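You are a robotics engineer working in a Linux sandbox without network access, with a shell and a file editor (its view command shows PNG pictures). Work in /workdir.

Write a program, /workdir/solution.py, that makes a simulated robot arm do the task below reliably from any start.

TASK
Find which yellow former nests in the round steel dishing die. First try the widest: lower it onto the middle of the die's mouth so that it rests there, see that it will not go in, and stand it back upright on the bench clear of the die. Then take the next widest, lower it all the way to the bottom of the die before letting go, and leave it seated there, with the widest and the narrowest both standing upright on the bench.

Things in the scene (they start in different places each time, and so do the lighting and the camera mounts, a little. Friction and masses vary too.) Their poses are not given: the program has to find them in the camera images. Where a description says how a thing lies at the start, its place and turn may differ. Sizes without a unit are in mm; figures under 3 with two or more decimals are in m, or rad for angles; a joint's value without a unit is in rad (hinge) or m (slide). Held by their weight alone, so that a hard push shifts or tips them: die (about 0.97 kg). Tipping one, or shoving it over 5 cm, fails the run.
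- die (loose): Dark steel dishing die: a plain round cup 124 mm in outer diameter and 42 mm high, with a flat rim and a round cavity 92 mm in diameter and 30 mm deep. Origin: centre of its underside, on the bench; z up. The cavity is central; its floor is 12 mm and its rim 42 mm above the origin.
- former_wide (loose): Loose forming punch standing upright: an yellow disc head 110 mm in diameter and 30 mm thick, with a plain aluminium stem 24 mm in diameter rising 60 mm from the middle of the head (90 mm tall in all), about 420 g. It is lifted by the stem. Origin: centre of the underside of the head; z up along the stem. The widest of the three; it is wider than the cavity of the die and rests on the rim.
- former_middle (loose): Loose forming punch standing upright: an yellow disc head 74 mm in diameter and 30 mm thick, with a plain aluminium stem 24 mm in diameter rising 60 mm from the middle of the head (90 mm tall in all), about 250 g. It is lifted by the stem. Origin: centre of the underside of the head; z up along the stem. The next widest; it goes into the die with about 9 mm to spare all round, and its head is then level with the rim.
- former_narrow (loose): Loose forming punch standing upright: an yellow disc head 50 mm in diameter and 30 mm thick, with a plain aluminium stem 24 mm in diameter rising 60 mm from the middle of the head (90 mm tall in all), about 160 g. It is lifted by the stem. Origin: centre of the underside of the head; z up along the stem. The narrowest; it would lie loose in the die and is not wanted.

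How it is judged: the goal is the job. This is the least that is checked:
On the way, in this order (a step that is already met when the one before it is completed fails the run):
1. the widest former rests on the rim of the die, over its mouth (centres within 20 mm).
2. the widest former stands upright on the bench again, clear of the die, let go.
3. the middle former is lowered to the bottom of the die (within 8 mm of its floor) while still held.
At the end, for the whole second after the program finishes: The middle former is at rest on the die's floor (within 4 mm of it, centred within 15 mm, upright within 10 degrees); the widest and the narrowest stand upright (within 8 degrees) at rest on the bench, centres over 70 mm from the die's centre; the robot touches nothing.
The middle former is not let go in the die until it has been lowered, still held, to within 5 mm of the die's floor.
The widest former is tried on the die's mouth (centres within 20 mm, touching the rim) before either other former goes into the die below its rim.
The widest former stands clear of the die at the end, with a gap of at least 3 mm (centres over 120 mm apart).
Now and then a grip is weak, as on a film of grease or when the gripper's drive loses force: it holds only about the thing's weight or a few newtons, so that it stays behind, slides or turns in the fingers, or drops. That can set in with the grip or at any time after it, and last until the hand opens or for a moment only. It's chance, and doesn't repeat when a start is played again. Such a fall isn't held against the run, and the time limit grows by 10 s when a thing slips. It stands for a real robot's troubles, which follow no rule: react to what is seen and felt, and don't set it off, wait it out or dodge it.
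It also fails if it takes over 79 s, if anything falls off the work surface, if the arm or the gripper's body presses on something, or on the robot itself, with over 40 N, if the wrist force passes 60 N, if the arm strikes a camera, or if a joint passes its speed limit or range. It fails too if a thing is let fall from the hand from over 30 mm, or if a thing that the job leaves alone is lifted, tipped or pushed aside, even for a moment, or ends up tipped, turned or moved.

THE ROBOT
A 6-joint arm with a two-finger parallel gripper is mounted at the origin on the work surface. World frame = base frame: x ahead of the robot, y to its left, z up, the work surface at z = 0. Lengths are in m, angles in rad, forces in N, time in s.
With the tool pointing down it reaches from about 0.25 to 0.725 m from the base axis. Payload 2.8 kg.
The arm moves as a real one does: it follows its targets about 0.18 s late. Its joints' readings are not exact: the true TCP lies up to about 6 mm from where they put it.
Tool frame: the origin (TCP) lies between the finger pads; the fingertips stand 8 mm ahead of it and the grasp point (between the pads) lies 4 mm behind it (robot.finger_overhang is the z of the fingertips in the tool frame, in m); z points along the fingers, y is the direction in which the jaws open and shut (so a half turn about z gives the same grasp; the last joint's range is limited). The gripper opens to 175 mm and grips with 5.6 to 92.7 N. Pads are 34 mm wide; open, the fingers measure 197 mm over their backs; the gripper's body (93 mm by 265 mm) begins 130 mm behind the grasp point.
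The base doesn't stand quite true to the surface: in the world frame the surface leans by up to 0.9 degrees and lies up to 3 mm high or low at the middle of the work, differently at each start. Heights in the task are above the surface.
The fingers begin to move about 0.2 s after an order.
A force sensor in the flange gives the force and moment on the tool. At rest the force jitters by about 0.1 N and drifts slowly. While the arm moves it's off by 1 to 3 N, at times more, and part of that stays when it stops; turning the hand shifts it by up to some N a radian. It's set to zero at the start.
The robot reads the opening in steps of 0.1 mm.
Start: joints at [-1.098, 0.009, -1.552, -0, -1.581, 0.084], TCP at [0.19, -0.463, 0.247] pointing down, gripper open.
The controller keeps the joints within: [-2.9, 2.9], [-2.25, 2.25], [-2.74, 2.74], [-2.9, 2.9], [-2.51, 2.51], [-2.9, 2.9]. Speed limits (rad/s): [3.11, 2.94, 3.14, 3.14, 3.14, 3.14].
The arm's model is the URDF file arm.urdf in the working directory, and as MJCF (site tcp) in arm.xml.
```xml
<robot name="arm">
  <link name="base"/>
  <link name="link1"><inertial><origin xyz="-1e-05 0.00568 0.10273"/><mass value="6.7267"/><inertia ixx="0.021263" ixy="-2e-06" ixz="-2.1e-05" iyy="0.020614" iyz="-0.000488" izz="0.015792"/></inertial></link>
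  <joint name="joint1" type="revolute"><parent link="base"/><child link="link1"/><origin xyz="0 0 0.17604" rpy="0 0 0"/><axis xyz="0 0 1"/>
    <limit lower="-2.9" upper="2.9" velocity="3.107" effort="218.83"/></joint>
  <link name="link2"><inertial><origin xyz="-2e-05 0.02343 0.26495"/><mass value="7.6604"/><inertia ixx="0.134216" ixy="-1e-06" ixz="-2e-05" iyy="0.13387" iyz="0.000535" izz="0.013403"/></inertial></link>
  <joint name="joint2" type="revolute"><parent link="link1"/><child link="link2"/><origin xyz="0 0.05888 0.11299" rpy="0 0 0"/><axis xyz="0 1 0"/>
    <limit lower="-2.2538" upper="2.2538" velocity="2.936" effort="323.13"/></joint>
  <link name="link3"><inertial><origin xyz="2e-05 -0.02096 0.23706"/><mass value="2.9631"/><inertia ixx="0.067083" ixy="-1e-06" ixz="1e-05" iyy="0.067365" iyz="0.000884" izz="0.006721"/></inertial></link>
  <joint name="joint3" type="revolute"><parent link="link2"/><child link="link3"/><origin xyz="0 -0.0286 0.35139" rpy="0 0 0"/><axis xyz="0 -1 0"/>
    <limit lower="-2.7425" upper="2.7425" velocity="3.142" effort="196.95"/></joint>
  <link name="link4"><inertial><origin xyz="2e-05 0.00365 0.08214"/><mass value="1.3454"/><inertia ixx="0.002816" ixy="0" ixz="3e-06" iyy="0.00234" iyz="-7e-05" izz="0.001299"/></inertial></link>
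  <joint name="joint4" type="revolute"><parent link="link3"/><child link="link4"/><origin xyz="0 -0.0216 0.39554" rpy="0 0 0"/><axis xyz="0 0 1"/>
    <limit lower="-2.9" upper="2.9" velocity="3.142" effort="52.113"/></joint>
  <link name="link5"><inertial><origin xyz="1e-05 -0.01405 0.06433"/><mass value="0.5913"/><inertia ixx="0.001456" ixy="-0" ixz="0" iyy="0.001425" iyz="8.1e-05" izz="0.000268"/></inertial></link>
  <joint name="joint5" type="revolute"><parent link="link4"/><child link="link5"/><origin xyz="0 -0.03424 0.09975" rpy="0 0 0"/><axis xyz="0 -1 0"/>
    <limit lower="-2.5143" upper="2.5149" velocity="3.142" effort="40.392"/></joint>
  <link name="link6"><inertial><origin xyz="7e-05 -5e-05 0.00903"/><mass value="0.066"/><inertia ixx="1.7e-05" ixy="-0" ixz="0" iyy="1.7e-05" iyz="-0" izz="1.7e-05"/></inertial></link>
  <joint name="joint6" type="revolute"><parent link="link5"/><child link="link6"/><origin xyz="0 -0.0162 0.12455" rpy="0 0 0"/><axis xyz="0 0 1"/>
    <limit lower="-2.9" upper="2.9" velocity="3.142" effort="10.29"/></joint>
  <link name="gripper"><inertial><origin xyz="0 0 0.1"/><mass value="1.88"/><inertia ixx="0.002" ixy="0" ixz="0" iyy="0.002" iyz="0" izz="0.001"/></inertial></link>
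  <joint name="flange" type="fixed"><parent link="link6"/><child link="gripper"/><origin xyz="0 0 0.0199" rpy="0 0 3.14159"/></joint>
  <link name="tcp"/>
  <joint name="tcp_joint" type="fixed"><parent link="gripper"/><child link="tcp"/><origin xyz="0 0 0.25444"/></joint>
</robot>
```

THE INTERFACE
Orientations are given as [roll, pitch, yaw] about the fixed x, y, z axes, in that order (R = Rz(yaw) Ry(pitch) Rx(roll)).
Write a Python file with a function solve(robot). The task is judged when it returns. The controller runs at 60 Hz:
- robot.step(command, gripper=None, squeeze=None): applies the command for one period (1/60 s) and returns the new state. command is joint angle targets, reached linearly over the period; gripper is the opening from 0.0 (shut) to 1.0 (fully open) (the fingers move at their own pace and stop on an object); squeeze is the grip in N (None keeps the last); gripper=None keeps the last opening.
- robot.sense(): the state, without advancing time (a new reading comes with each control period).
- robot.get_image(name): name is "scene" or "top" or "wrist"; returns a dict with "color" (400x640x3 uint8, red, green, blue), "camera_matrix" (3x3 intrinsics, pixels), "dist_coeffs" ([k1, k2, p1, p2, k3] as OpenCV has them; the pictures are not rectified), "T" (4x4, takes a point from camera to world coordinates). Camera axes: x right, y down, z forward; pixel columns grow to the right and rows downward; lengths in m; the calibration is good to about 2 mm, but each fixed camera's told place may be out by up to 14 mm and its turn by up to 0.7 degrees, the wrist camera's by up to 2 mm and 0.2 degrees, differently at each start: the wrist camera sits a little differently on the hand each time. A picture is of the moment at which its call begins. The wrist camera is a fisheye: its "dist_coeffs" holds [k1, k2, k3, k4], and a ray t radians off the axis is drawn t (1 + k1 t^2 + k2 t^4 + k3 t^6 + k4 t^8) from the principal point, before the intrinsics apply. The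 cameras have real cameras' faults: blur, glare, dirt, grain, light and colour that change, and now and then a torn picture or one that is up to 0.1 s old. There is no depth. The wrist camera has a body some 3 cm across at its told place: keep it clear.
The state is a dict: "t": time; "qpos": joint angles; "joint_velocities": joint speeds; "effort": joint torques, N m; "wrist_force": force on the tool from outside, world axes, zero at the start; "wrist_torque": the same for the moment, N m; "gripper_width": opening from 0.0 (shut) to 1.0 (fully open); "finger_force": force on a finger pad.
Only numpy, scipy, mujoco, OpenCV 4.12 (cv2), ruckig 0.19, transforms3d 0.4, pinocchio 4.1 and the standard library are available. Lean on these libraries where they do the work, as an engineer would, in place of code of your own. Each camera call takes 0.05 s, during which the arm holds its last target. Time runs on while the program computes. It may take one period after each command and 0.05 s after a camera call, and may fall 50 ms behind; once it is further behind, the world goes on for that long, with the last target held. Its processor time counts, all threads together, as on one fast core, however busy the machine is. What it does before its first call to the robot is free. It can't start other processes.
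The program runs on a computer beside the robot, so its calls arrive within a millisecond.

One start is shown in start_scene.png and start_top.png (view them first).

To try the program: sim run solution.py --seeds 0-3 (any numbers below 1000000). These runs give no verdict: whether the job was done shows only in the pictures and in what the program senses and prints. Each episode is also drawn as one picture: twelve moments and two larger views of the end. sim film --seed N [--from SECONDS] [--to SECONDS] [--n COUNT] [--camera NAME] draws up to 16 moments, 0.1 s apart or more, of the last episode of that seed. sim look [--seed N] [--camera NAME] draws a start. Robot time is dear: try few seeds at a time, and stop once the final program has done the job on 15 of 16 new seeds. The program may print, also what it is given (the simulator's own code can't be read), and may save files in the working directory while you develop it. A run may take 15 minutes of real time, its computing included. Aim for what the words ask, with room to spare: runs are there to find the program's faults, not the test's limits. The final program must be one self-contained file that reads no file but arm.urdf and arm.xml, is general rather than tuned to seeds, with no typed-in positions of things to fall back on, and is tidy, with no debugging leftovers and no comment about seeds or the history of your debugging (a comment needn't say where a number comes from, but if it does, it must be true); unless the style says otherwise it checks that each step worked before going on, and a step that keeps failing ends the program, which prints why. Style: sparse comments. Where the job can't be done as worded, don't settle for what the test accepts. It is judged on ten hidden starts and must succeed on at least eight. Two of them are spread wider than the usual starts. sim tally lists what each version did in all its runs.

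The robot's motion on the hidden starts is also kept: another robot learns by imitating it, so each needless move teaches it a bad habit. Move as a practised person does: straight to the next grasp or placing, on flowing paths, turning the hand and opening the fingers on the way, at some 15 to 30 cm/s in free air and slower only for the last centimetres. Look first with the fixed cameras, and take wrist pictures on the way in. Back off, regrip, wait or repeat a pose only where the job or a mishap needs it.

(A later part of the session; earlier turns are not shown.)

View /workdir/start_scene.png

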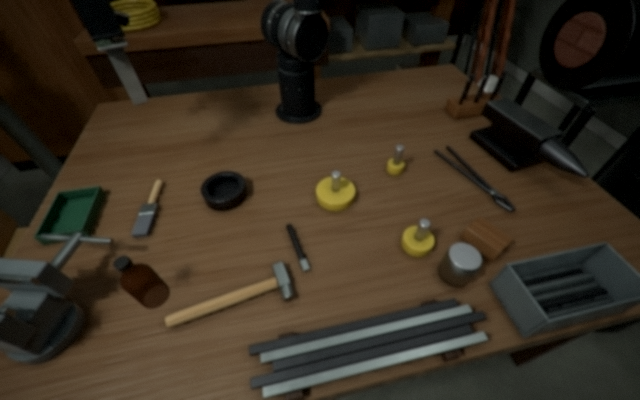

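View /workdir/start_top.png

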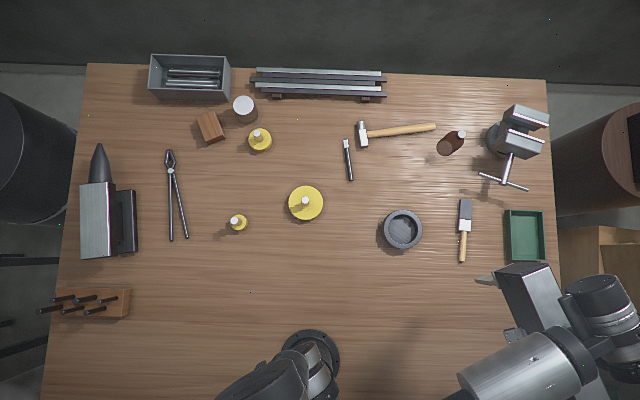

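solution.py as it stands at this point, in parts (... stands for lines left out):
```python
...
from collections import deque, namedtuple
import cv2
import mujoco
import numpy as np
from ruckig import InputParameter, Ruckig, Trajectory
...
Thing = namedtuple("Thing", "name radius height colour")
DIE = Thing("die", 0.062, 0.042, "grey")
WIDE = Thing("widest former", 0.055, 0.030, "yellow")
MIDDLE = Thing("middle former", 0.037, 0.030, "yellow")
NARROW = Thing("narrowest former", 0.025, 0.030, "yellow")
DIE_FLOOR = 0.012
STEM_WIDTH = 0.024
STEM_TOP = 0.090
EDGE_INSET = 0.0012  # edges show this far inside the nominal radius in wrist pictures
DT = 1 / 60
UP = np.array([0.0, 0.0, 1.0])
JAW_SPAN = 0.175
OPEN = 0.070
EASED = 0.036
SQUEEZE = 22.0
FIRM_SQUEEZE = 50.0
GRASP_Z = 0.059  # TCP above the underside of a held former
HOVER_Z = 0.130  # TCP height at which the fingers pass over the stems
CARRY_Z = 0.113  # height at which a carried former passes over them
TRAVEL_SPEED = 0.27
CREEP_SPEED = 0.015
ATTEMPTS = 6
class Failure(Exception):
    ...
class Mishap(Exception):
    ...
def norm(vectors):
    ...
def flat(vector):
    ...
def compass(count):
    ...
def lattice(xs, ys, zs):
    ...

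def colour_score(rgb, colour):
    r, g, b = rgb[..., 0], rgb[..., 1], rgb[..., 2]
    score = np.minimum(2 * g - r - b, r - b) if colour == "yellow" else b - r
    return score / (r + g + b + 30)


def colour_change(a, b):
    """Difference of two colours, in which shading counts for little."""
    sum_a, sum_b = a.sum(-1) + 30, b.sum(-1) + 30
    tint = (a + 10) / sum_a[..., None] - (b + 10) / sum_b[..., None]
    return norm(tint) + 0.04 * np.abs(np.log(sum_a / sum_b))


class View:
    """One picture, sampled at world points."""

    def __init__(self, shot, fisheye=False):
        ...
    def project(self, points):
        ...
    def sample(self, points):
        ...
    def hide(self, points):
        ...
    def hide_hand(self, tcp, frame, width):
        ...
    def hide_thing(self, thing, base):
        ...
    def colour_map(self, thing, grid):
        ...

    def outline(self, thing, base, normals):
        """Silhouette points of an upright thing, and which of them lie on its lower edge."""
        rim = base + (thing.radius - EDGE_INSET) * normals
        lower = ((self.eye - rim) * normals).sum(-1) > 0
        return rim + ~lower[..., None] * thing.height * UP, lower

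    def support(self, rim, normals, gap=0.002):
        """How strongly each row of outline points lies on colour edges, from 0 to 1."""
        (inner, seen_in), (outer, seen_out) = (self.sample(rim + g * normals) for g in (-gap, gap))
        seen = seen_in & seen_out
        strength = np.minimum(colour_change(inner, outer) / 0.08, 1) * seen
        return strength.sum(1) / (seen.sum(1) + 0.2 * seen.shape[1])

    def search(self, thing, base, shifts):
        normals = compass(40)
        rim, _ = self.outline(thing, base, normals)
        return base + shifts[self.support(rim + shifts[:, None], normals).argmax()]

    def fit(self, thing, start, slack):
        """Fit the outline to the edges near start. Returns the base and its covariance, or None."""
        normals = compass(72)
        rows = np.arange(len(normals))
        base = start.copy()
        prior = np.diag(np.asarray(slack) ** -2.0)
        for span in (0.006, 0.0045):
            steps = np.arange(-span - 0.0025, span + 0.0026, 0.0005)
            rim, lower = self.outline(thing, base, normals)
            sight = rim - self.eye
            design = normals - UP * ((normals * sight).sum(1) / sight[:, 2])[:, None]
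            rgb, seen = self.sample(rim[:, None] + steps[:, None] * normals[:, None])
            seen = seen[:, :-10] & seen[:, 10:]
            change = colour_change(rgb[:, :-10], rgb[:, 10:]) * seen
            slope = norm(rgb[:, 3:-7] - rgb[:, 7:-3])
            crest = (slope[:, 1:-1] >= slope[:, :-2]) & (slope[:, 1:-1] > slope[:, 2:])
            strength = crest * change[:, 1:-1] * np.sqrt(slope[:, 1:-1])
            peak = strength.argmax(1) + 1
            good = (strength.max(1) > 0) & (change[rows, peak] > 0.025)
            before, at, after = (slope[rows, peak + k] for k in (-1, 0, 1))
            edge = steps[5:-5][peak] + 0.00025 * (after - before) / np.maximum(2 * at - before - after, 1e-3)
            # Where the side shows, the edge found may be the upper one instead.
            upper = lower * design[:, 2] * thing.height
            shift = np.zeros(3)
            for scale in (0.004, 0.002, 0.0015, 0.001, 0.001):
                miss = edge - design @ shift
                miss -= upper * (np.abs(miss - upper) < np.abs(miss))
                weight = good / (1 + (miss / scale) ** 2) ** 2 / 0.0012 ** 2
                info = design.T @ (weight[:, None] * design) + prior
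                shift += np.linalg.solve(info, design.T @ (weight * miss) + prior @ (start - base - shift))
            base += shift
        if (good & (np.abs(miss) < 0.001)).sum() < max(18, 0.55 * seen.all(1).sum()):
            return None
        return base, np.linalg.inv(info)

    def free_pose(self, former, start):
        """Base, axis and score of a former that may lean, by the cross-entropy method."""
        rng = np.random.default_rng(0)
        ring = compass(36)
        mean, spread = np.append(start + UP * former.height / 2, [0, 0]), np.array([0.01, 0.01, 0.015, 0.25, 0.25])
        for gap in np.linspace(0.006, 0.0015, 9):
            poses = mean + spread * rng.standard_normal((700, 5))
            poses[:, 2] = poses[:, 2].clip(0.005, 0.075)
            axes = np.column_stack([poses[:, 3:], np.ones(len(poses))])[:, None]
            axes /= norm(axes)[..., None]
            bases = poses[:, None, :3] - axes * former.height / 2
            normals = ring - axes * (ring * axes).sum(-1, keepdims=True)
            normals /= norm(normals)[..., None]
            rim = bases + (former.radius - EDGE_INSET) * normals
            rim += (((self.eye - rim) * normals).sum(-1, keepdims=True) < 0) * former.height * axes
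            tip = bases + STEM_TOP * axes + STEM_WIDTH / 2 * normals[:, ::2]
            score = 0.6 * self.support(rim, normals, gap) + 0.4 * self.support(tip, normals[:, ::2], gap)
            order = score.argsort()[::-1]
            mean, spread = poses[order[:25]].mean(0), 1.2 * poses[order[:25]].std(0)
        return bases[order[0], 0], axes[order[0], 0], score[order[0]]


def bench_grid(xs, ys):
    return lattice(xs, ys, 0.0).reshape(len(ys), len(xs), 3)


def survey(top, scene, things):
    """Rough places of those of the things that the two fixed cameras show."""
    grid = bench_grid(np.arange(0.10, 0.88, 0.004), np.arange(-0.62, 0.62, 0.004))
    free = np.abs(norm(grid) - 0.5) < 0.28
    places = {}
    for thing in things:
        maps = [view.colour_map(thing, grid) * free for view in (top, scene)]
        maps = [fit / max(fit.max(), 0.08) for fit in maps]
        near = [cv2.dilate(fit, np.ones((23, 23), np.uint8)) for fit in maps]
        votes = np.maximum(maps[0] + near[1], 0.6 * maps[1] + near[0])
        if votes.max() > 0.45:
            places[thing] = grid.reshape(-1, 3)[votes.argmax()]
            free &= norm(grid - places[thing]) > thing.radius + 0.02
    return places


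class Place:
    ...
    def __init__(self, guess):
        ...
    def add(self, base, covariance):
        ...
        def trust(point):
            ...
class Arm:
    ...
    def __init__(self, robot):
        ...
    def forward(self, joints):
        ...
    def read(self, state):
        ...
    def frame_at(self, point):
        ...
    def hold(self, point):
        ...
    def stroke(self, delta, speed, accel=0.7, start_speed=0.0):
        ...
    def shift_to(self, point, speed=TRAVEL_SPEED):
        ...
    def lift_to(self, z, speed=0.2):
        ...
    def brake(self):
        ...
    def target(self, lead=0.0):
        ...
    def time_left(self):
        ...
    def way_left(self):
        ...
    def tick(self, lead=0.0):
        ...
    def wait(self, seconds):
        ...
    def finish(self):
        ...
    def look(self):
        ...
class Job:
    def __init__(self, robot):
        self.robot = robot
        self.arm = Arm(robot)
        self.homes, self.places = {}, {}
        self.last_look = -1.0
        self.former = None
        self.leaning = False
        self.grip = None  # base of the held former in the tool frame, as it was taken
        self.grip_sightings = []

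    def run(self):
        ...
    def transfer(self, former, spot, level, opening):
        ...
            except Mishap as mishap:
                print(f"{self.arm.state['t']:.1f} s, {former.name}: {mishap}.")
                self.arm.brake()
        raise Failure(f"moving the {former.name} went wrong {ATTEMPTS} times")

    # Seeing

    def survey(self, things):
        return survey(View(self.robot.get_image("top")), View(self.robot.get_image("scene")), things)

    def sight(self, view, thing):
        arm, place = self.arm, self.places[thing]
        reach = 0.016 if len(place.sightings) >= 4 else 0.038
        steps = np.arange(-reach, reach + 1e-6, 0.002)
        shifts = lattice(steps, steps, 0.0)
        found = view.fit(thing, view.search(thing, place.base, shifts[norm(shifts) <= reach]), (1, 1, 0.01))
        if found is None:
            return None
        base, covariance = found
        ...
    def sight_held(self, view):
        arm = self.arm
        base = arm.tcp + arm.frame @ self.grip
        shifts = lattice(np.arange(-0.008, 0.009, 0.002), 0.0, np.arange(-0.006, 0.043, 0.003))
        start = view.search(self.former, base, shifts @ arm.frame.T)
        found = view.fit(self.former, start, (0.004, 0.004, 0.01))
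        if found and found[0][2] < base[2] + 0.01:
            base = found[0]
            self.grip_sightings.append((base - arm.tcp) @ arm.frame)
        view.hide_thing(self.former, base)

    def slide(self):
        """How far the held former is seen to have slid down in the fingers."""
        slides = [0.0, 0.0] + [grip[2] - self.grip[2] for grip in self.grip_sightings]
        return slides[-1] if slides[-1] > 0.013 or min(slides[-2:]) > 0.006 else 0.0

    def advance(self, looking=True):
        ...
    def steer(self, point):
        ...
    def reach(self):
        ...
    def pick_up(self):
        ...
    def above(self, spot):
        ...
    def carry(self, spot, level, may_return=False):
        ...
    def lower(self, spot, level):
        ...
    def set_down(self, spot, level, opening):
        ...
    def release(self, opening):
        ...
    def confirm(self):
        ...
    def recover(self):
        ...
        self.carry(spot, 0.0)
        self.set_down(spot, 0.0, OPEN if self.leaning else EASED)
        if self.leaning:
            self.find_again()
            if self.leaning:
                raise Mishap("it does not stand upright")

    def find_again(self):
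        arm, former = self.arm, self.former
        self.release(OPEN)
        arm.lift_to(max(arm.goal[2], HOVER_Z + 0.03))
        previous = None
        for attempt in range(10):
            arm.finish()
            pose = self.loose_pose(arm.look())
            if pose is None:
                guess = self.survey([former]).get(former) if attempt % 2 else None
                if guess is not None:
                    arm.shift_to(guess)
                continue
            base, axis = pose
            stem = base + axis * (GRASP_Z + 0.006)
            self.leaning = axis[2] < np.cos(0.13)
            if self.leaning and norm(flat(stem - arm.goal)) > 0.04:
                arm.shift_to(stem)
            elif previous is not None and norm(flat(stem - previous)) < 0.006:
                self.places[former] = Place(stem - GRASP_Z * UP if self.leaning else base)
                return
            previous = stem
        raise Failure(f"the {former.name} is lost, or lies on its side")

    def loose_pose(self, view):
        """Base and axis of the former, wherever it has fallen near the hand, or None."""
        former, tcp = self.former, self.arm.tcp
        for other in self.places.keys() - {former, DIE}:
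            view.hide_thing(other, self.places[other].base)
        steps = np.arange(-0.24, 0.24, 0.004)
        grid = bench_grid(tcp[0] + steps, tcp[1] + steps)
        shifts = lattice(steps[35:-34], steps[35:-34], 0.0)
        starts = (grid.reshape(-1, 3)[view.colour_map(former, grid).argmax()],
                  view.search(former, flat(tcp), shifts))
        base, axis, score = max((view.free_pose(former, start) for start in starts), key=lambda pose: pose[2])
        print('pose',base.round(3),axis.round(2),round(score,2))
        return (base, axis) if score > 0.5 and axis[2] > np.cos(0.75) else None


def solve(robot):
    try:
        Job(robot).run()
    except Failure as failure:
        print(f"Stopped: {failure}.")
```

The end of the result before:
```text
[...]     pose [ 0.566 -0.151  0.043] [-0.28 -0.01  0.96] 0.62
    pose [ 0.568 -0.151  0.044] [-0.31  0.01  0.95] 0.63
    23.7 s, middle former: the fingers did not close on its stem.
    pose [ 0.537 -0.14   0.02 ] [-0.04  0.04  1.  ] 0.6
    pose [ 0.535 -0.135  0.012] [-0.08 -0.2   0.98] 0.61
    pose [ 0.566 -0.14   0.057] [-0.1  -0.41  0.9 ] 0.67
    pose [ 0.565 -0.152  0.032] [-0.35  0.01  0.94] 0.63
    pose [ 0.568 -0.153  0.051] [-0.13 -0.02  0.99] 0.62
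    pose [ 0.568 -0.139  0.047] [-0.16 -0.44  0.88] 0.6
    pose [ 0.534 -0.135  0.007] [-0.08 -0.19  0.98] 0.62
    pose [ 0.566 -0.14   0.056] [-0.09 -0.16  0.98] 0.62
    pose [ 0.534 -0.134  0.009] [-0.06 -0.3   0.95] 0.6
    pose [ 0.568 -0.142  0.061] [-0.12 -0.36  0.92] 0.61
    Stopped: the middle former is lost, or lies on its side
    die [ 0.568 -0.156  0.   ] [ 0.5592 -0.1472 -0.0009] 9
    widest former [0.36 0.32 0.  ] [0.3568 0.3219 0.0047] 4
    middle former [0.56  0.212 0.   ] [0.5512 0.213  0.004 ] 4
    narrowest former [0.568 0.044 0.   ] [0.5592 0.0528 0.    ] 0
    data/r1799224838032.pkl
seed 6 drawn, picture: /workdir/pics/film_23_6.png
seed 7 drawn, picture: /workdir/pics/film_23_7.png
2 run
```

```bash
cd /workdir; cat > show.py <<'E'
import pickle,sys,cv2,numpy as np
rows=[]
for a in sys.argv[1:]:
    f,t0=a.split(':');L=pickle.load(open('data/r%s.pkl'%f,'rb'));E=[e for e in L['im'] if e['n']=='wrist' and e['s']['t']>float(t0)][:6];r=[]
    for e in E:
        I=cv2.imdecode(e['im']['color'],1)[50:290,170:490,::-1].copy();cv2.putText(I,'%.2f'%e['s']['t'],(5,15),0,.5,(255,255,0));r.append(I)
    rows.append(np.hstack(r+[0*r[0]]*(6-len(r))))
cv2.imwrite('a.png',np.vstack(rows))
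E
python show.py 1799224785621:4.8 1799224795308:5.6 1799224862019:19.2 1799224838032:19.2
```

View /workdir/a.png

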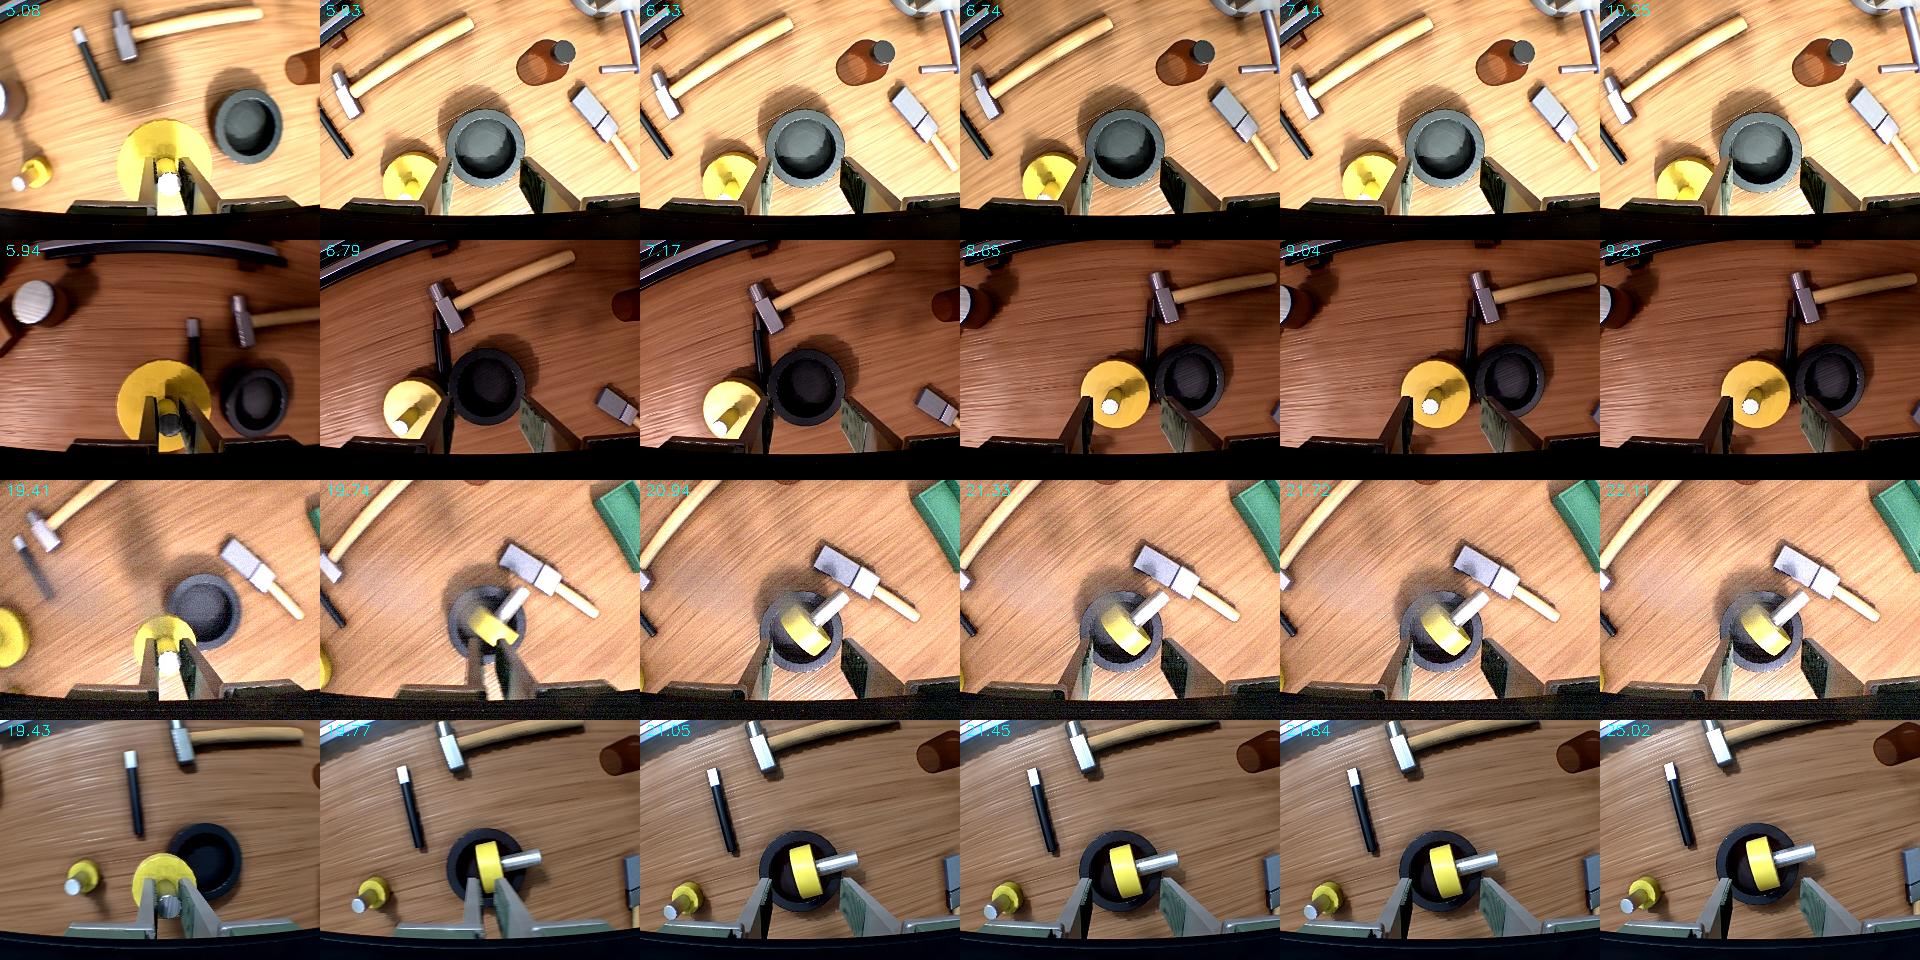

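```bash
cd /workdir; cp solution.py old.py; python - <<'E'
s=open('solution.py').read()
s=s.replace('''def colour_change(a, b):
    """Difference of two colours, in which shading counts for little."""
    sum_a, sum_b = a.sum(-1) + 30, b.sum(-1) + 30
    tint = (a + 10) / sum_a[..., None] - (b + 10) / sum_b[..., None]
    return norm(tint) + 0.04 * np.abs(np.log(sum_a / sum_b))
''','''def contrast(inner, outer, colour):
    """Strength of an edge that has the given colour on its inner side. Shading counts for little."""
    sum_in, sum_out = inner.sum(-1) + 30, outer.sum(-1) + 30
    tint = (inner + 10) / sum_in[..., None] - (outer + 10) / sum_out[..., None]
    strength = norm(tint) + 0.04 * np.abs(np.log(sum_in / sum_out))
    if colour == "grey":
        return strength * (tint[..., 2] > -0.01)
    bleached = (inner[..., 1] - 225) / 20
    yellow = np.maximum(colour_score(inner, colour) / 0.06, bleached).clip(0, 1)
    return strength * yellow * (tint[..., 1] - tint[..., 0] > -0.01)
''')
s=s.replace("def support(self, rim, normals, gap","def support(self, rim, normals, colour, gap").replace("colour_change(inner, outer) / 0.08","contrast(inner, outer, colour) / 0.08")
s=s.replace("shifts[:, None], normals).argmax()","shifts[:, None], normals, thing.colour).argmax()")
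s=s.replace("colour_change(rgb[:, :-10], rgb[:, 10:])","contrast(rgb[:, :-10], rgb[:, 10:], thing.colour)")
s=s.replace('''score = 0.6 * self.support(rim, normals, gap) + 0.4 * self.support(tip, normals[:, ::2], gap)''','''score = (0.6 * self.support(rim, normals, "yellow", gap)
                     + 0.4 * self.support(tip, normals[:, ::2], "grey", gap))''')
open('solution.py','w').write(s)
E
cat > rep.py <<'E'
import pickle,glob,cv2,numpy as np,sys,importlib,types
np.set_printoptions(precision=1,suppress=True,linewidth=220)
for name in sys.argv[1:]:
  M=importlib.import_module(name);print(name)
  for f in sorted(glob.glob('data/r*.pkl')):
    L=pickle.load(open(f,'rb'));out=[];die=[];miss=0
    for e in L['im']:
        if e['n']!='wrist':continue
        v=M.View(dict(e['im'],color=cv2.imdecode(e['im']['color'],1)),True);v.hide_hand(e['tcp'],e['R'],e['s']['gripper_width']*.175)
        j=M.Job.__new__(M.Job);j.arm=types.SimpleNamespace(tcp=e['tcp'],frame=e['R']);j.grip=e['grip'];j.grip_sightings=[];j.former=M.WIDE if e['former'][0]=='w' else M.MIDDLE
        if e['grip'] is not None:
            j.sight_held(v);out.append('%d'%round(1e3*(j.grip_sightings[0]-j.grip)[2]) if j.grip_sightings else '-')
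        elif out and out[-1]!='|':out.append('|')
        b=L['homes']['die'][0]
        if np.linalg.norm((b-e['tcp'])[:2])<.25 and not(j.former==M.WIDE and np.linalg.norm((b-e['tcp'])[:2])<.04):
            st=np.arange(-.038,.038,.002);r=v.fit(M.DIE,v.search(M.DIE,b+[.011,-.009,0],M.lattice(st,st,0.)),(1,1,.01))
            die.append('%d'%round(1e3*np.linalg.norm((r[0]-b)[:2])) if r else '-')
    print(f[-10:-4],'H',' '.join(out),'\n       D',' '.join(die[:40]))
E
python rep.py old solution
cat > rp.py <<'E'
import pickle,sys,cv2,numpy as np,types
import solution as M
for a in sys.argv[1:]:
    f,t0=a.split(':');L=pickle.load(open('data/r%s.pkl'%f,'rb'));print(a)
    for e in [e for e in L['im'] if e['n']=='wrist' and e['s']['t']>float(t0)][:5]:
        v=M.View(dict(e['im'],color=cv2.imdecode(e['im']['color'],1)),True);v.hide_hand(e['tcp'],e['R'],e['s']['gripper_width']*.175)
        j=M.Job.__new__(M.Job);j.arm=types.SimpleNamespace(tcp=e['tcp'],frame=e['R']);j.former=M.WIDE if e['former'][0]=='w' else M.MIDDLE
        j.places={t:M.Place(L['homes'][t.name][0]) for t in(M.DIE,M.WIDE,M.MIDDLE,M.NARROW)}
        j.loose_pose(v)
E
python rp.py 1799224785621:5.6 1799224795308:6.6 1799224862019:20.2 1799224838032:20.2
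```

```text
old
637410 H 1 2 2 1 1 2 | -1 -1 -1 -1 -1 -1 -1 | 1 - -1 -3 6 0 -1 | 
       D 3 2 2 2 2 2 2 2 2 2 3 2 2 3 2 3 9 2 1 1 1
640018 H 2 2 2 2 2 1 3 | 0 0 0 0 -1 0 0 0 | 1 0 0 1 0 1 1 -1 -1 | 
       D 3 1 1 2 24 - 3 1 23 3 1 1 0 1
642242 H 0 1 - 0 0 0 2 7 7 6 7 7 7 7 | -1 -1 -1 -2 -2 -2 -2 | -3 0 3 5 4 2 - | 
       D 3 3 4 - 2 2 3 2 3 3 3 3 0 1 1 1
642437 H 2 3 3 3 3 2 2 2 2 3 3 3 2 2 2 | 0 0 0 0 0 1 1 1 | -3 -1 -4 -3 -4 -4 -5 -4 | 
       D 2 1 2 3 4 1 0 0 1
785621 H 2 3 0 0 | 
       D 9 8 10 7 6 5 5 7 9
795308 H 1 2 2 2 | 20 14 1 1 | 31 0 1 1 1 1 | 0 0 1 1 1 1 1 | 0 -1 4 -3 -4 -4 2 | 
       D 0 2 3 5 2 6 - - - - 4 3 1 1 2 - 5 7 6 3 6 2 - 1 2 3 3 3 3 3 4 2 1 1 1 2
838032 H 0 0 1 1 1 1 1 0 1 | -1 -1 0 -1 -1 0 0 0 -1 -1 | 0 0 0 0 0 0 50 | 
       D 2 1 2 3 2 1 1 1 1 1 1 1 1 1 1 1 1 1 1 1
862019 H 1 1 2 2 1 -1 -1 | -3 -2 -3 -3 -3 2 4 4 3 | 2 2 7 7 7 7 5 1 4 - | 
       D - 16 17 - 16 18 18 - 16 19 17 17 17 17 17 1 0 0 0 2 1 0 0 0 0 0 1 0 1 1 1 1 0 0 1 1 1
solution
637410 H 1 2 2 3 4 3 | 0 0 0 -1 -1 -1 -1 | 0 -1 -1 -2 0 14 15 | 
       D 3 2 2 2 2 2 2 2 2 2 3 2 2 3 2 3 10 2 1 1 1
640018 H 2 2 2 2 1 7 3 | - - - 1 2 0 0 0 | -1 1 1 1 0 2 0 - - | 
       D 3 1 1 2 - - 1 1 - 3 1 1 0 1
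642242 H 0 1 1 0 0 0 2 6 7 6 6 7 6 7 | -1 -1 -1 -2 -2 -2 -2 | -2 1 - -9 7 5 2 | 
       D 2 3 4 - 2 2 3 2 6 - 3 3 0 1 1 1
642437 H 2 3 3 3 3 3 2 2 3 3 3 3 2 3 2 | 0 0 0 0 0 1 1 1 | -3 -2 -2 0 3 0 -8 - | 
       D 2 1 2 3 4 1 0 0 1
785621 H 2 3 0 0 | 
       D 9 8 - 8 6 5 6 7 8
795308 H 1 2 2 2 | 21 24 3 3 | 33 11 6 9 9 3 | 3 2 2 2 2 1 1 | -8 -3 1 - -1 -5 - | 
       D 1 2 2 4 2 5 - - - - 4 3 3 1 3 - 5 6 6 3 6 1 - 1 2 3 3 3 3 3 4 2 1 1 1 2
838032 H 0 0 1 1 1 1 1 1 1 | -1 -1 0 -1 -1 0 0 0 -1 -1 | -2 -2 -2 -1 -2 6 - | 
       D 2 1 2 3 2 1 1 1 1 1 1 1 1 1 1 1 1 1 1 1
862019 H 1 1 2 2 1 0 -1 | -3 -2 -3 -3 -3 2 4 4 3 | 3 2 7 7 -5 -2 3 1 5 - | 
       D - 16 17 - 16 19 18 - 15 19 17 17 17 17 17 1 0 0 0 2 1 0 0 0 0 0 1 0 1 1 1 1 0 0 1 1 1
1799224785621:5.6
pose [ 0.541 -0.153 -0.009] [ 0.03 -0.08  1.  ] 0.58
pose [ 0.541 -0.154 -0.006] [ 0.03 -0.08  1.  ] 0.58
pose [ 0.541 -0.154 -0.008] [ 0.04 -0.06  1.  ] 0.6
pose [ 0.543 -0.154 -0.004] [ 0.02 -0.08  1.  ] 0.54
pose [ 0.686 -0.168  0.014] [0.16 0.97 0.2 ] 0.31
1799224795308:6.6
pose [ 0.52  -0.047  0.018] [ 0.1  -0.99  0.12] 0.42
pose [ 0.583 -0.043 -0.01 ] [0.   0.11 0.99] 0.45
pose [ 0.588 -0.049  0.002] [-0.    0.1   0.99] 0.79
pose [ 0.587 -0.049  0.001] [0.01 0.11 0.99] 0.78
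pose [ 0.587 -0.05   0.001] [0.01 0.12 0.99] 0.79
1799224862019:20.2
pose [ 0.413 -0.333  0.006] [-0.06 -0.34  0.94] 0.38
pose [ 0.413 -0.334  0.008] [-0.04 -0.32  0.95] 0.39
pose [ 0.411 -0.333 -0.001] [-0.05 -0.33  0.94] 0.37
pose [ 0.415 -0.334  0.009] [-0.07 -0.32  0.94] 0.36
pose [ 0.433 -0.325  0.003] [-0.12 -0.25  0.96] 0.29
1799224838032:20.2
pose [ 0.559 -0.167  0.011] [-0.35  0.08  0.93] 0.4
pose [ 0.562 -0.167  0.013] [-0.37  0.09  0.92] 0.41
pose [ 0.559 -0.167  0.012] [-0.33  0.09  0.94] 0.42
pose [ 0.565 -0.169 -0.002] [-0.48  0.06  0.87] 0.39
pose [ 0.562 -0.166  0.006] [-0.41  0.04  0.91] 0.38
```

```bash
cd /workdir; sed -i 's/    return strength \* yellow \* (tint.*/    return strength * yellow/' solution.py; python rep.py solution | grep H; python show.py 1799224795308:10.3 1799224795308:14.3 1799224862019:17.5 1799224642242:17.5
```

View /workdir/a.png

```text
637410 H 1 2 2 1 1 2 | -1 -1 -1 -1 -1 -1 -1 | 0 -1 -1 -2 0 0 -1 | 
640018 H 2 2 2 2 2 1 3 | 0 0 0 0 -1 0 0 0 | -1 1 1 1 0 2 0 -1 1 | 
642242 H 0 1 1 0 -1 0 2 7 7 6 7 7 7 7 | -1 -1 -1 -2 -2 -2 -2 | -2 1 -1 4 4 3 1 | 
642437 H 2 3 3 3 3 2 2 2 3 2 3 3 3 3 2 | 0 0 0 0 0 1 1 1 | -3 -2 -2 0 1 -1 -1 0 | 
785621 H 2 3 0 0 | 
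795308 H 1 2 2 2 | 21 22 1 1 | 36 11 1 1 1 2 | 1 0 1 1 1 1 1 | -8 -3 -1 -5 -5 -4 -2 | 
838032 H 0 0 1 1 1 1 1 0 1 | -1 -1 0 -1 -1 0 0 0 -1 -1 | -2 -3 -2 -1 -2 -1 - | 
862019 H 1 1 2 2 1 0 -1 | -3 -2 -3 -3 -3 2 4 4 3 | 3 2 7 7 -5 -2 3 1 4 - |
```

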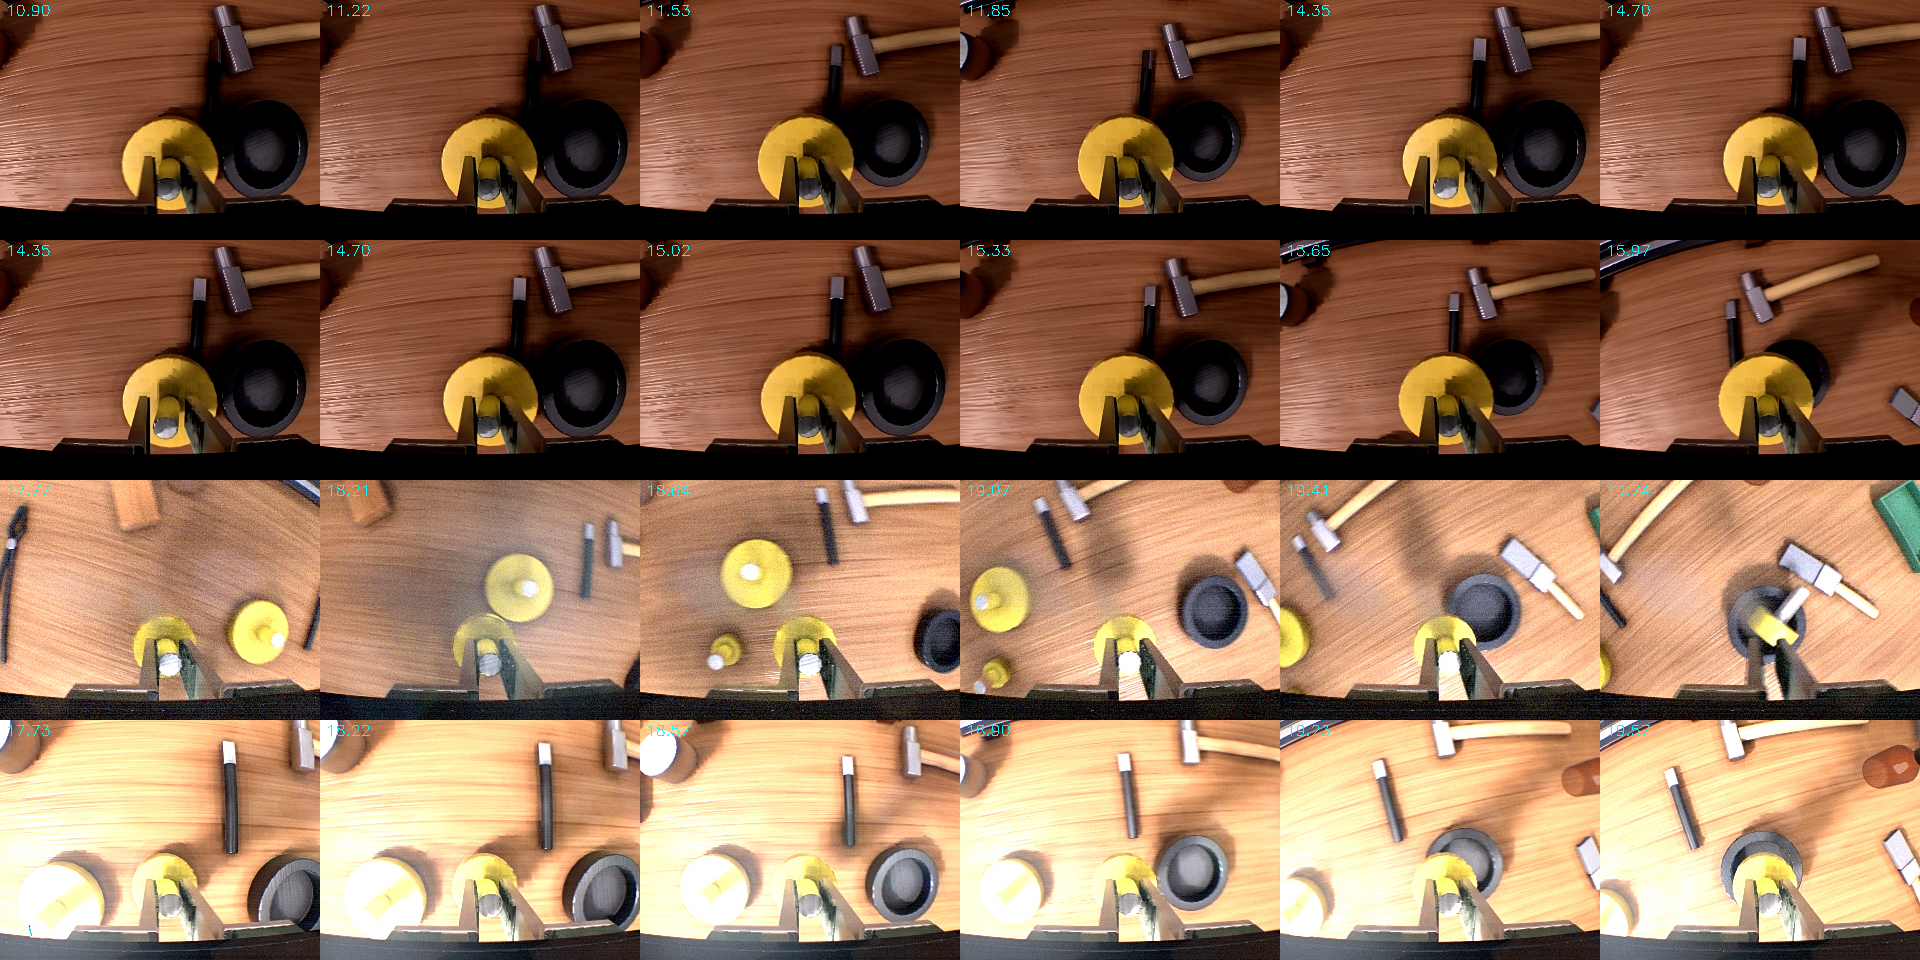

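```bash
cd /workdir; python - <<'E'
s=open('solution.py').read()
s=s.replace("lattice(np.arange(-0.008, 0.009, 0.002), 0.0, np.arange(-0.006, 0.043, 0.003))","lattice(np.arange(-0.008, 0.009, 0.002), np.arange(-0.006, 0.007, 0.002),\n                         np.arange(-0.006, 0.043, 0.004))")
s=s.replace('''        return slides[-1] if slides[-1] > 0.013 or min(slides[-2:]) > 0.006 else 0.0''','''        return slides[-1] if slides[-1] > 0.015 or min(slides[-2:]) > 0.0075 else 0.0''')
s=s.replace('''def survey(top, scene, things):''','''def survey(top, scene, things, known):''').replace('''    places = {}
    for thing in things:''','''    for thing, base in known.items():
        free &= norm(flat(grid - base)) > thing.radius + 0.025
    places = {}
    for thing in things:''')
s=s.replace('''    def survey(self, things):
        return survey(View(self.robot.get_image("top")), View(self.robot.get_image("scene")), things)
''','''    def survey(self, things):
        top, scene = (View(self.robot.get_image(name)) for name in ("top", "scene"))
        return survey(top, scene, things, self.other_formers())

    def other_formers(self):
        return {thing: place.base for thing, place in self.places.items() if thing not in (DIE, self.former)}
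''')
a=s.index('    def find_again');b=s.index('def solve')
s=s[:a]+'''    def find_again(self):
        """Look for the former from above until two pictures agree on its pose."""
        arm, former = self.arm, self.former
        self.release(OPEN)
        arm.lift_to(max(arm.goal[2], HOVER_Z + 0.03))
        previous = None
        for _ in range(8):
            arm.finish()
            base, axis, score = self.loose_pose(arm.look())
            stem = base + axis * (GRASP_Z + 0.005)
            self.leaning = axis[2] < np.cos(0.12)
            if score < 0.25:
                stem = self.survey([former]).get(former, arm.goal)
            if (self.leaning or score < 0.55) and norm(flat(stem - arm.goal)) > 0.04:
                arm.shift_to(stem)
            elif score > 0.5 and axis[2] > np.cos(0.75):
                if previous is not None and norm(flat(stem - previous)) < 0.007:
                    self.places[former] = Place(stem - GRASP_Z * UP if self.leaning else base)
                    return
                previous = stem
        raise Failure(f"the {former.name} is lost or lies on its side")

    def loose_pose(self, view):
        """Base, axis and score of the former, wherever it has fallen near the hand."""
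        former, tcp = self.former, self.arm.tcp
        for other, base in self.other_formers().items():
            view.hide_thing(other, base)
        steps = np.arange(-0.28, 0.28, 0.004)
        grid = bench_grid(tcp[0] + steps, tcp[1] + steps)
        colour = view.colour_map(former, grid)
        steps = np.arange(-0.06, 0.06, 0.003)
        starts = [view.search(former, flat(tcp), lattice(steps, steps, 0.0))]
        if colour.max() > 0.005:
            starts.append(grid.reshape(-1, 3)[colour.argmax()])
        poses = [view.free_pose(former, start) for start in starts]
        print('pose',round(colour.max(),3),[(b.round(3),a.round(2),round(s,2)) for b,a,s in poses])
        return max(poses, key=lambda pose: pose[2])


'''+s[b:]
open('solution.py','w').write(s)
E
python rep.py solution | grep H;python rp.py 1799224785621:5.6 1799224795308:6.6 1799224862019:20.2 | sed 's/np.float64//g;s/array//g'
echo '{"drop":"(j.former.name[0]==\"m\" and j.arm.tcp[2]>.15 and np.linalg.norm(a.velocity[:2])>.12)"}' > cfg.json; sim run dev.py --seeds 6-9| sed 's/np.float64//g;s/array//g'
```

```text
637410 H 2 2 2 2 1 2 | -1 -1 -1 -1 -1 -1 -1 | 0 -1 -1 -2 -1 0 -1 | 
640018 H 2 2 2 2 2 1 3 | 0 0 0 0 0 0 0 0 | 0 1 0 1 1 4 0 1 2 | 
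642242 H 0 1 0 0 -1 0 2 7 7 6 7 7 7 7 | -1 -1 -1 -2 -2 -2 -3 | -1 0 -2 13 5 2 1 | 
642437 H 2 3 3 3 3 2 2 2 3 3 3 3 3 3 3 | 0 0 0 0 0 1 1 1 | -3 -2 -2 0 1 -2 0 0 | 
785621 H 2 3 0 0 | 
795308 H 1 2 2 2 | -1 0 1 1 | 1 1 2 1 1 2 | 1 0 1 1 1 1 1 | -2 -3 1 -4 -5 -4 -2 | 
838032 H 0 0 1 1 1 1 1 1 1 | -1 -1 0 -1 -1 0 0 0 -1 -1 | -1 -1 0 -1 -2 -2 - | 
862019 H 0 1 2 2 1 -1 -1 | -3 -2 -3 -3 -3 1 4 4 3 | 3 2 7 7 8 -3 3 1 5 - | 
1799224785621:5.6
pose 0.029 [(([ 0.619, -0.234,  0.068]), ([-0.87, -0.26,  0.43]), (0.24)), (([ 0.543, -0.155, -0.002]), ([ 0.02, -0.08,  1.  ]), (0.54))]
pose 0.027 [(([ 0.609, -0.209,  0.038]), ([-0.2 , -0.06,  0.98]), (0.22)), (([ 0.543, -0.157,  0.005]), ([ 0.05, -0.09,  1.  ]), (0.52))]
pose 0.036 [(([ 0.551, -0.294,  0.04 ]), ([ 0.02, -0.46,  0.89]), (0.23)), (([ 0.543, -0.159, -0.004]), ([ 0.01, -0.04,  1.  ]), (0.55))]
pose 0.027 [(([ 0.62 , -0.235,  0.001]), ([-0.89, -0.09,  0.46]), (0.24)), (([ 0.543, -0.154, -0.001]), ([ 0.03, -0.08,  1.  ]), (0.53))]
pose 0.024 [(([ 0.614, -0.24 , -0.004]), ([-0.32, -0.27,  0.91]), (0.21)), (([ 0.683, -0.164,  0.017]), ([0.35, 0.89, 0.29]), (0.33))]
1799224795308:6.6
pose 0.057 [(([ 0.553, -0.065,  0.039]), ([ 0.1 , -0.98,  0.2 ]), (0.38)), (([ 0.606, -0.178,  0.   ]), ([-0.4 ,  0.43,  0.81]), (0.15))]
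pose 0.048 [(([ 0.589, -0.04 ,  0.056]), ([ 0.01, -0.97,  0.25]), (0.57)), (([ 0.587, -0.048, -0.005]), ([-0.01,  0.13,  0.99]), (0.52))]
pose 0.137 [(([ 0.587, -0.049,  0.002]), ([0.01, 0.11, 0.99]), (0.79)), (([ 0.588, -0.049,  0.003]), ([-0.  ,  0.1 ,  0.99]), (0.79))]
pose 0.142 [(([ 0.587, -0.049,  0.003]), ([-0.  ,  0.1 ,  0.99]), (0.78)), (([ 0.588, -0.049,  0.003]), ([-0.  ,  0.1 ,  0.99]), (0.77))]
pose 0.144 [(([ 0.588, -0.049,  0.002]), ([-0.01,  0.1 ,  0.99]), (0.78)), (([ 0.587, -0.05 ,  0.002]), ([0.01, 0.11, 0.99]), (0.78))]
1799224862019:20.2
pose 0.069 [(([ 0.415, -0.313,  0.013]), ([-0.13, -0.54,  0.83]), (0.29)), (([ 0.417, -0.334,  0.011]), ([-0.09, -0.32,  0.94]), (0.39))]
pose 0.058 [(([ 0.415, -0.335,  0.01 ]), ([-0.06, -0.31,  0.95]), (0.4)), (([ 0.415, -0.334,  0.008]), ([-0.06, -0.32,  0.95]), (0.4))]
pose 0.074 [(([ 0.415, -0.335,  0.011]), ([-0.07, -0.31,  0.95]), (0.39)), (([ 0.412, -0.333,  0.004]), ([-0.06, -0.31,  0.95]), (0.36))]
pose 0.057 [(([ 0.416, -0.334,  0.01 ]), ([-0.09, -0.31,  0.95]), (0.37)), (([ 0.415, -0.332,  0.009]), ([-0.07, -0.35,  0.94]), (0.34))]
pose 0.07 [(([ 0.433, -0.324,  0.014]), ([-0.1 , -0.4 ,  0.91]), (0.28)), (([ 0.436, -0.327,  0.031]), ([-0.11, -0.3 ,  0.95]), (0.29))]
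seed 6: ran (23.67 s, 1.25 s of it while the program computed)
  peaks (forces smoothed over 0.04 s; joint_speed as a share of its limit): {'wrist_N': 12.18, 'joint_speed': 0.21}
  printed:
    contact 7.52 0.0038 [1, 1, 1, 1, -1, -1, 0]
    confirm [ 0.0012 -0.0008  0.0023]
    The widest former rests on the rim and will not go in.
    contact 12.05 0.0045 [-2, -2, -2, -3, -3, -2, -1, 6, 6]
    confirm [ 0.0004  0.0007 -0.0006]
    The widest former stands on the bench again.
    ** forced drop at 16.9333 [0.544 0.366 0.166]
    17.4 s, middle former: it slipped out of the fingers.
    pose 0.14 [(([0.446, 0.099, 0.029]), ([0.1 , 0.46, 0.88]), (0.06)), (([0.441, 0.343, 0.014]), ([-0.06,  0.03,  1.  ]), (0.36))]
    pose 0.08 [(([0.45 , 0.331, 0.016]), ([-0.19,  0.1 ,  0.98]), (0.3)), (([0.45 , 0.331, 0.019]), ([-0.2 ,  0.11,  0.97]), (0.31))]
    pose 0.083 [(([0.446, 0.334, 0.013]), ([-0.16,  0.07,  0.98]), (0.31)), (([0.445, 0.335, 0.012]), ([-0.16,  0.05,  0.99]), (0.31))]
    pose 0.081 [(([0.451, 0.328, 0.012]), ([-0.22,  0.13,  0.97]), (0.3)), (([0.451, 0.329, 0.012]), ([-0.21,  0.11,  0.97]), (0.3))]
    pose 0.083 [(([0.452, 0.328, 0.012]), ([-0.23,  0.13,  0.97]), (0.3)), (([0.453, 0.329, 0.019]), ([-0.23,  0.13,  0.97]), (0.3))]
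    pose 0.079 [(([0.452, 0.331, 0.021]), ([-0.21,  0.11,  0.97]), (0.3)), (([0.451, 0.331, 0.017]), ([-0.21,  0.11,  0.97]), (0.29))]
    pose 0.074 [(([0.44 , 0.34 , 0.012]), ([-0.09,  0.01,  1.  ]), (0.28)), (([0.447, 0.336, 0.02 ]), ([-0.16,  0.06,  0.99]), (0.3))]
    pose 0.074 [(([0.452, 0.33 , 0.02 ]), ([-0.22,  0.13,  0.97]), (0.29)), (([0.45 , 0.331, 0.022]), ([-0.19,  0.12,  0.98]), (0.28))]
    Stopped: the middle former is lost or lies on its side
    die [ 0.416 -0.336  0.   ] [ 0.4174 -0.3204  0.0005] 7
    widest former [0.564 0.008 0.   ] [0.5612 0.0142 0.0039] 4
    middle former [0.544 0.38  0.   ] [0.5452 0.3807 0.0059] 4
    narrowest former [0.444 0.076 0.   ] [0.4452 0.0767 0.    ] 0
    data/r1799225005214.pkl
seed 7: ran (35.42 s, 0.97 s of it while the program computed)
  peaks (forces smoothed over 0.04 s; joint_speed as a share of its limit): {'wrist_N': 15.41, 'joint_speed': 0.32}
  printed:
    5.3 s, widest former: it slipped out of the fingers.
    pose 0.147 [(([0.354, 0.323, 0.011]), ([0.01, 0.01, 1.  ]), (0.74)), (([0.354, 0.323, 0.011]), ([0.01, 0.01, 1.  ]), (0.73))]
    pose 0.149 [(([0.354, 0.323, 0.012]), ([0.01, 0.  , 1.  ]), (0.74)), (([0.354, 0.323, 0.011]), ([0.01, 0.01, 1.  ]), (0.74))]
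    8.8 s, widest former: it slipped out of the fingers.
    pose 0.144 [(([0.353, 0.324, 0.01 ]), ([0.  , 0.01, 1.  ]), (0.72)), (([0.352, 0.324, 0.009]), ([ 0., -0.,  1.]), (0.72))]
    pose 0.175 [(([0.353, 0.324, 0.009]), ([-0.02,  0.02,  1.  ]), (0.78)), (([0.353, 0.324, 0.01 ]), ([-0.02,  0.02,  1.  ]), (0.78))]
    contact 15.82 0.0023 [0, 1, 1, 2, 2, 2, 2, 2, 1, 2]
    confirm [-0.      0.0003  0.0009]
    The widest former rests on the rim and will not go in.
    contact 21.27 -0.0019 [-1, -1, 0, -1, -1, 0, 0, 0, -1]
    confirm [ 0.0005 -0.0004 -0.0023]
    The widest former stands on the bench again.
    ** forced drop at 25.3083 [0.552 0.203 0.16 ]
    25.8 s, middle former: it slipped out of the fingers.
    pose 0.158 [(([0.551, 0.174, 0.02 ]), ([-0.02, -0.99,  0.1 ]), (0.43)), (([0.551, 0.163, 0.007]), ([ 0.02, -0.04,  1.  ]), (0.69))]
    pose 0.163 [(([ 0.541,  0.14 , -0.009]), ([0.05, 0.35, 0.94]), (0.33)), (([0.551, 0.162, 0.009]), ([ 0.01, -0.03,  1.  ]), (0.7))]
    contact 32.68 0.0021 [1, 2, 1, -1, 0, 0, 5, 5]
    confirm [0.0001 0.0004 0.0009]
    The middle former is seated in the die.
    die [ 0.568 -0.156  0.   ] [ 0.5591 -0.1472 -0.0008] 11
    widest former [0.36 0.32 0.  ] [0.3568 0.3219 0.0054] 4
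    middle former [0.56  0.212 0.   ] [0.5511 0.2128 0.0035] 4
    narrowest former [0.568 0.044 0.   ] [0.5591 0.0528 0.    ] 0
    data/r1799225027913.pkl
seed 8: ran (27.37 s, 0.46 s of it while the program computed)
  peaks (forces smoothed over 0.04 s; joint_speed as a share of its limit): {'wrist_N': 15.64, 'joint_speed': 0.23}
  printed:
    contact 8.01 0.0066 [1, 3, 3, 3, 3, 3, 2, 2]
    confirm [ 0.0007 -0.0003  0.0036]
    The widest former rests on the rim and will not go in.
    contact 13.41 -0.0047 [-3, -2, -2, -2, -2, -1, -1, -1, -2]
    confirm [ 0.0002  0.0007 -0.0027]
    The widest former stands on the bench again.
    ** forced drop at 17.3583 [0.463 0.203 0.161]
    17.8 s, middle former: it slipped out of the fingers.
    pose 0.148 [(([0.48 , 0.087, 0.022]), ([-0.16,  0.32,  0.93]), (0.38)), (([0.459, 0.122, 0.   ]), ([ 0.03, -0.02,  1.  ]), (0.68))]
    pose 0.145 [(([ 0.463, -0.024,  0.042]), ([0.32, 0.55, 0.77]), (0.09)), (([ 0.458,  0.122, -0.001]), ([ 0.04, -0.02,  1.  ]), (0.69))]
    contact 24.68 0.0057 [3, 5, 6, 5, 4, 1, 0, -2, -1]
    confirm [ 0.0004 -0.0004  0.0045]
    The middle former is seated in the die.
    die [ 0.428 -0.3    0.   ] [ 0.4274 -0.2813 -0.0026] 14
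    widest former [0.564 0.12  0.   ] [0.5594 0.134  0.0023] 4
    middle former [0.468 0.204 0.   ] [0.4639 0.2127 0.0017] 4
    narrowest former [ 0.46 -0.02  0.  ] [ 0.4594 -0.0013  0.    ] 0
    data/r1799225010405.pkl
seed 9: ran (27.77 s, 1.25 s of it while the program computed)
  peaks (forces smoothed over 0.04 s; joint_speed as a share of its limit): {'wrist_N': 13.93, 'joint_speed': 0.23}
  printed:
    contact 7.79 0.0039 [2, 2, 2, 3, 3, 2, 3]
    confirm [ 0.0008 -0.0006  0.0012]
    The widest former rests on the rim and will not go in.
    contact 12.86 -0.0034 [-1, 0, 0, 0, -1, 0, -1, -1, -1]
    confirm [-0.0001  0.0001 -0.0025]
    The widest former stands on the bench again.
    ** forced drop at 16.8417 [ 0.67  -0.016  0.159]
    17.3 s, middle former: it slipped out of the fingers.
    pose 0.064 [(([ 0.553, -0.271,  0.009]), ([ 0.33, -0.13,  0.94]), (0.19)), (([ 0.649, -0.042, -0.001]), ([0.24, 0.14, 0.96]), (0.17))]
    pose 0.056 [(([ 0.643, -0.064, -0.009]), ([0.07, 0.26, 0.96]), (0.21)), (([ 0.64 , -0.067,  0.002]), ([0.3 , 0.55, 0.78]), (0.22))]
    pose 0.079 [(([ 0.655, -0.05 , -0.003]), ([-0.14, -0.14,  0.98]), (0.22)), (([ 0.655, -0.05 ,  0.001]), ([-0.14, -0.14,  0.98]), (0.22))]
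    pose 0.031 [(([ 0.643, -0.038, -0.009]), ([ 0.12, -0.02,  0.99]), (0.22)), (([ 0.643, -0.039, -0.008]), ([ 0.14, -0.01,  0.99]), (0.2))]
    pose 0.096 [(([ 0.65 , -0.061,  0.007]), ([0.17, 0.44, 0.88]), (0.27)), (([ 0.651, -0.06 ,  0.007]), ([0.19, 0.63, 0.75]), (0.24))]
    pose 0.056 [(([ 0.643, -0.071,  0.01 ]), ([0.32, 0.59, 0.74]), (0.27)), (([ 0.647, -0.067,  0.013]), ([0.21, 0.3 , 0.93]), (0.28))]
    pose 0.058 [(([ 0.645, -0.067,  0.011]), ([0.23, 0.3 , 0.93]), (0.28)), (([ 0.645, -0.067,  0.012]), ([0.24, 0.3 , 0.92]), (0.28))]
    pose 0.057 [(([ 0.646, -0.067,  0.016]), ([0.23, 0.3 , 0.93]), (0.29)), (([ 0.645, -0.067,  0.007]), ([0.22, 0.3 , 0.93]), (0.28))]
    Stopped: the middle former is lost or lies on its side
    die [ 0.604 -0.252  0.   ] [ 0.5902 -0.2536 -0.0021] 6
    widest former [0.528 0.104 0.   ] [0.5128 0.1003 0.0011] 4
    middle former [0.692 0.    0.   ] [ 0.6736 -0.003  -0.0012] 4
    narrowest former [0.372 0.36  0.   ] [0.3536 0.357  0.    ] 0
    data/r1799225008282.pkl
seed 6 drawn, picture: /workdir/pics/film_27_6.png
seed 7 drawn, picture: /workdir/pics/film_27_7.png
seed 8 drawn, picture: /workdir/pics/film_27_8.png
seed 9 drawn, picture: /workdir/pics/film_27_9.png
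4 run
```

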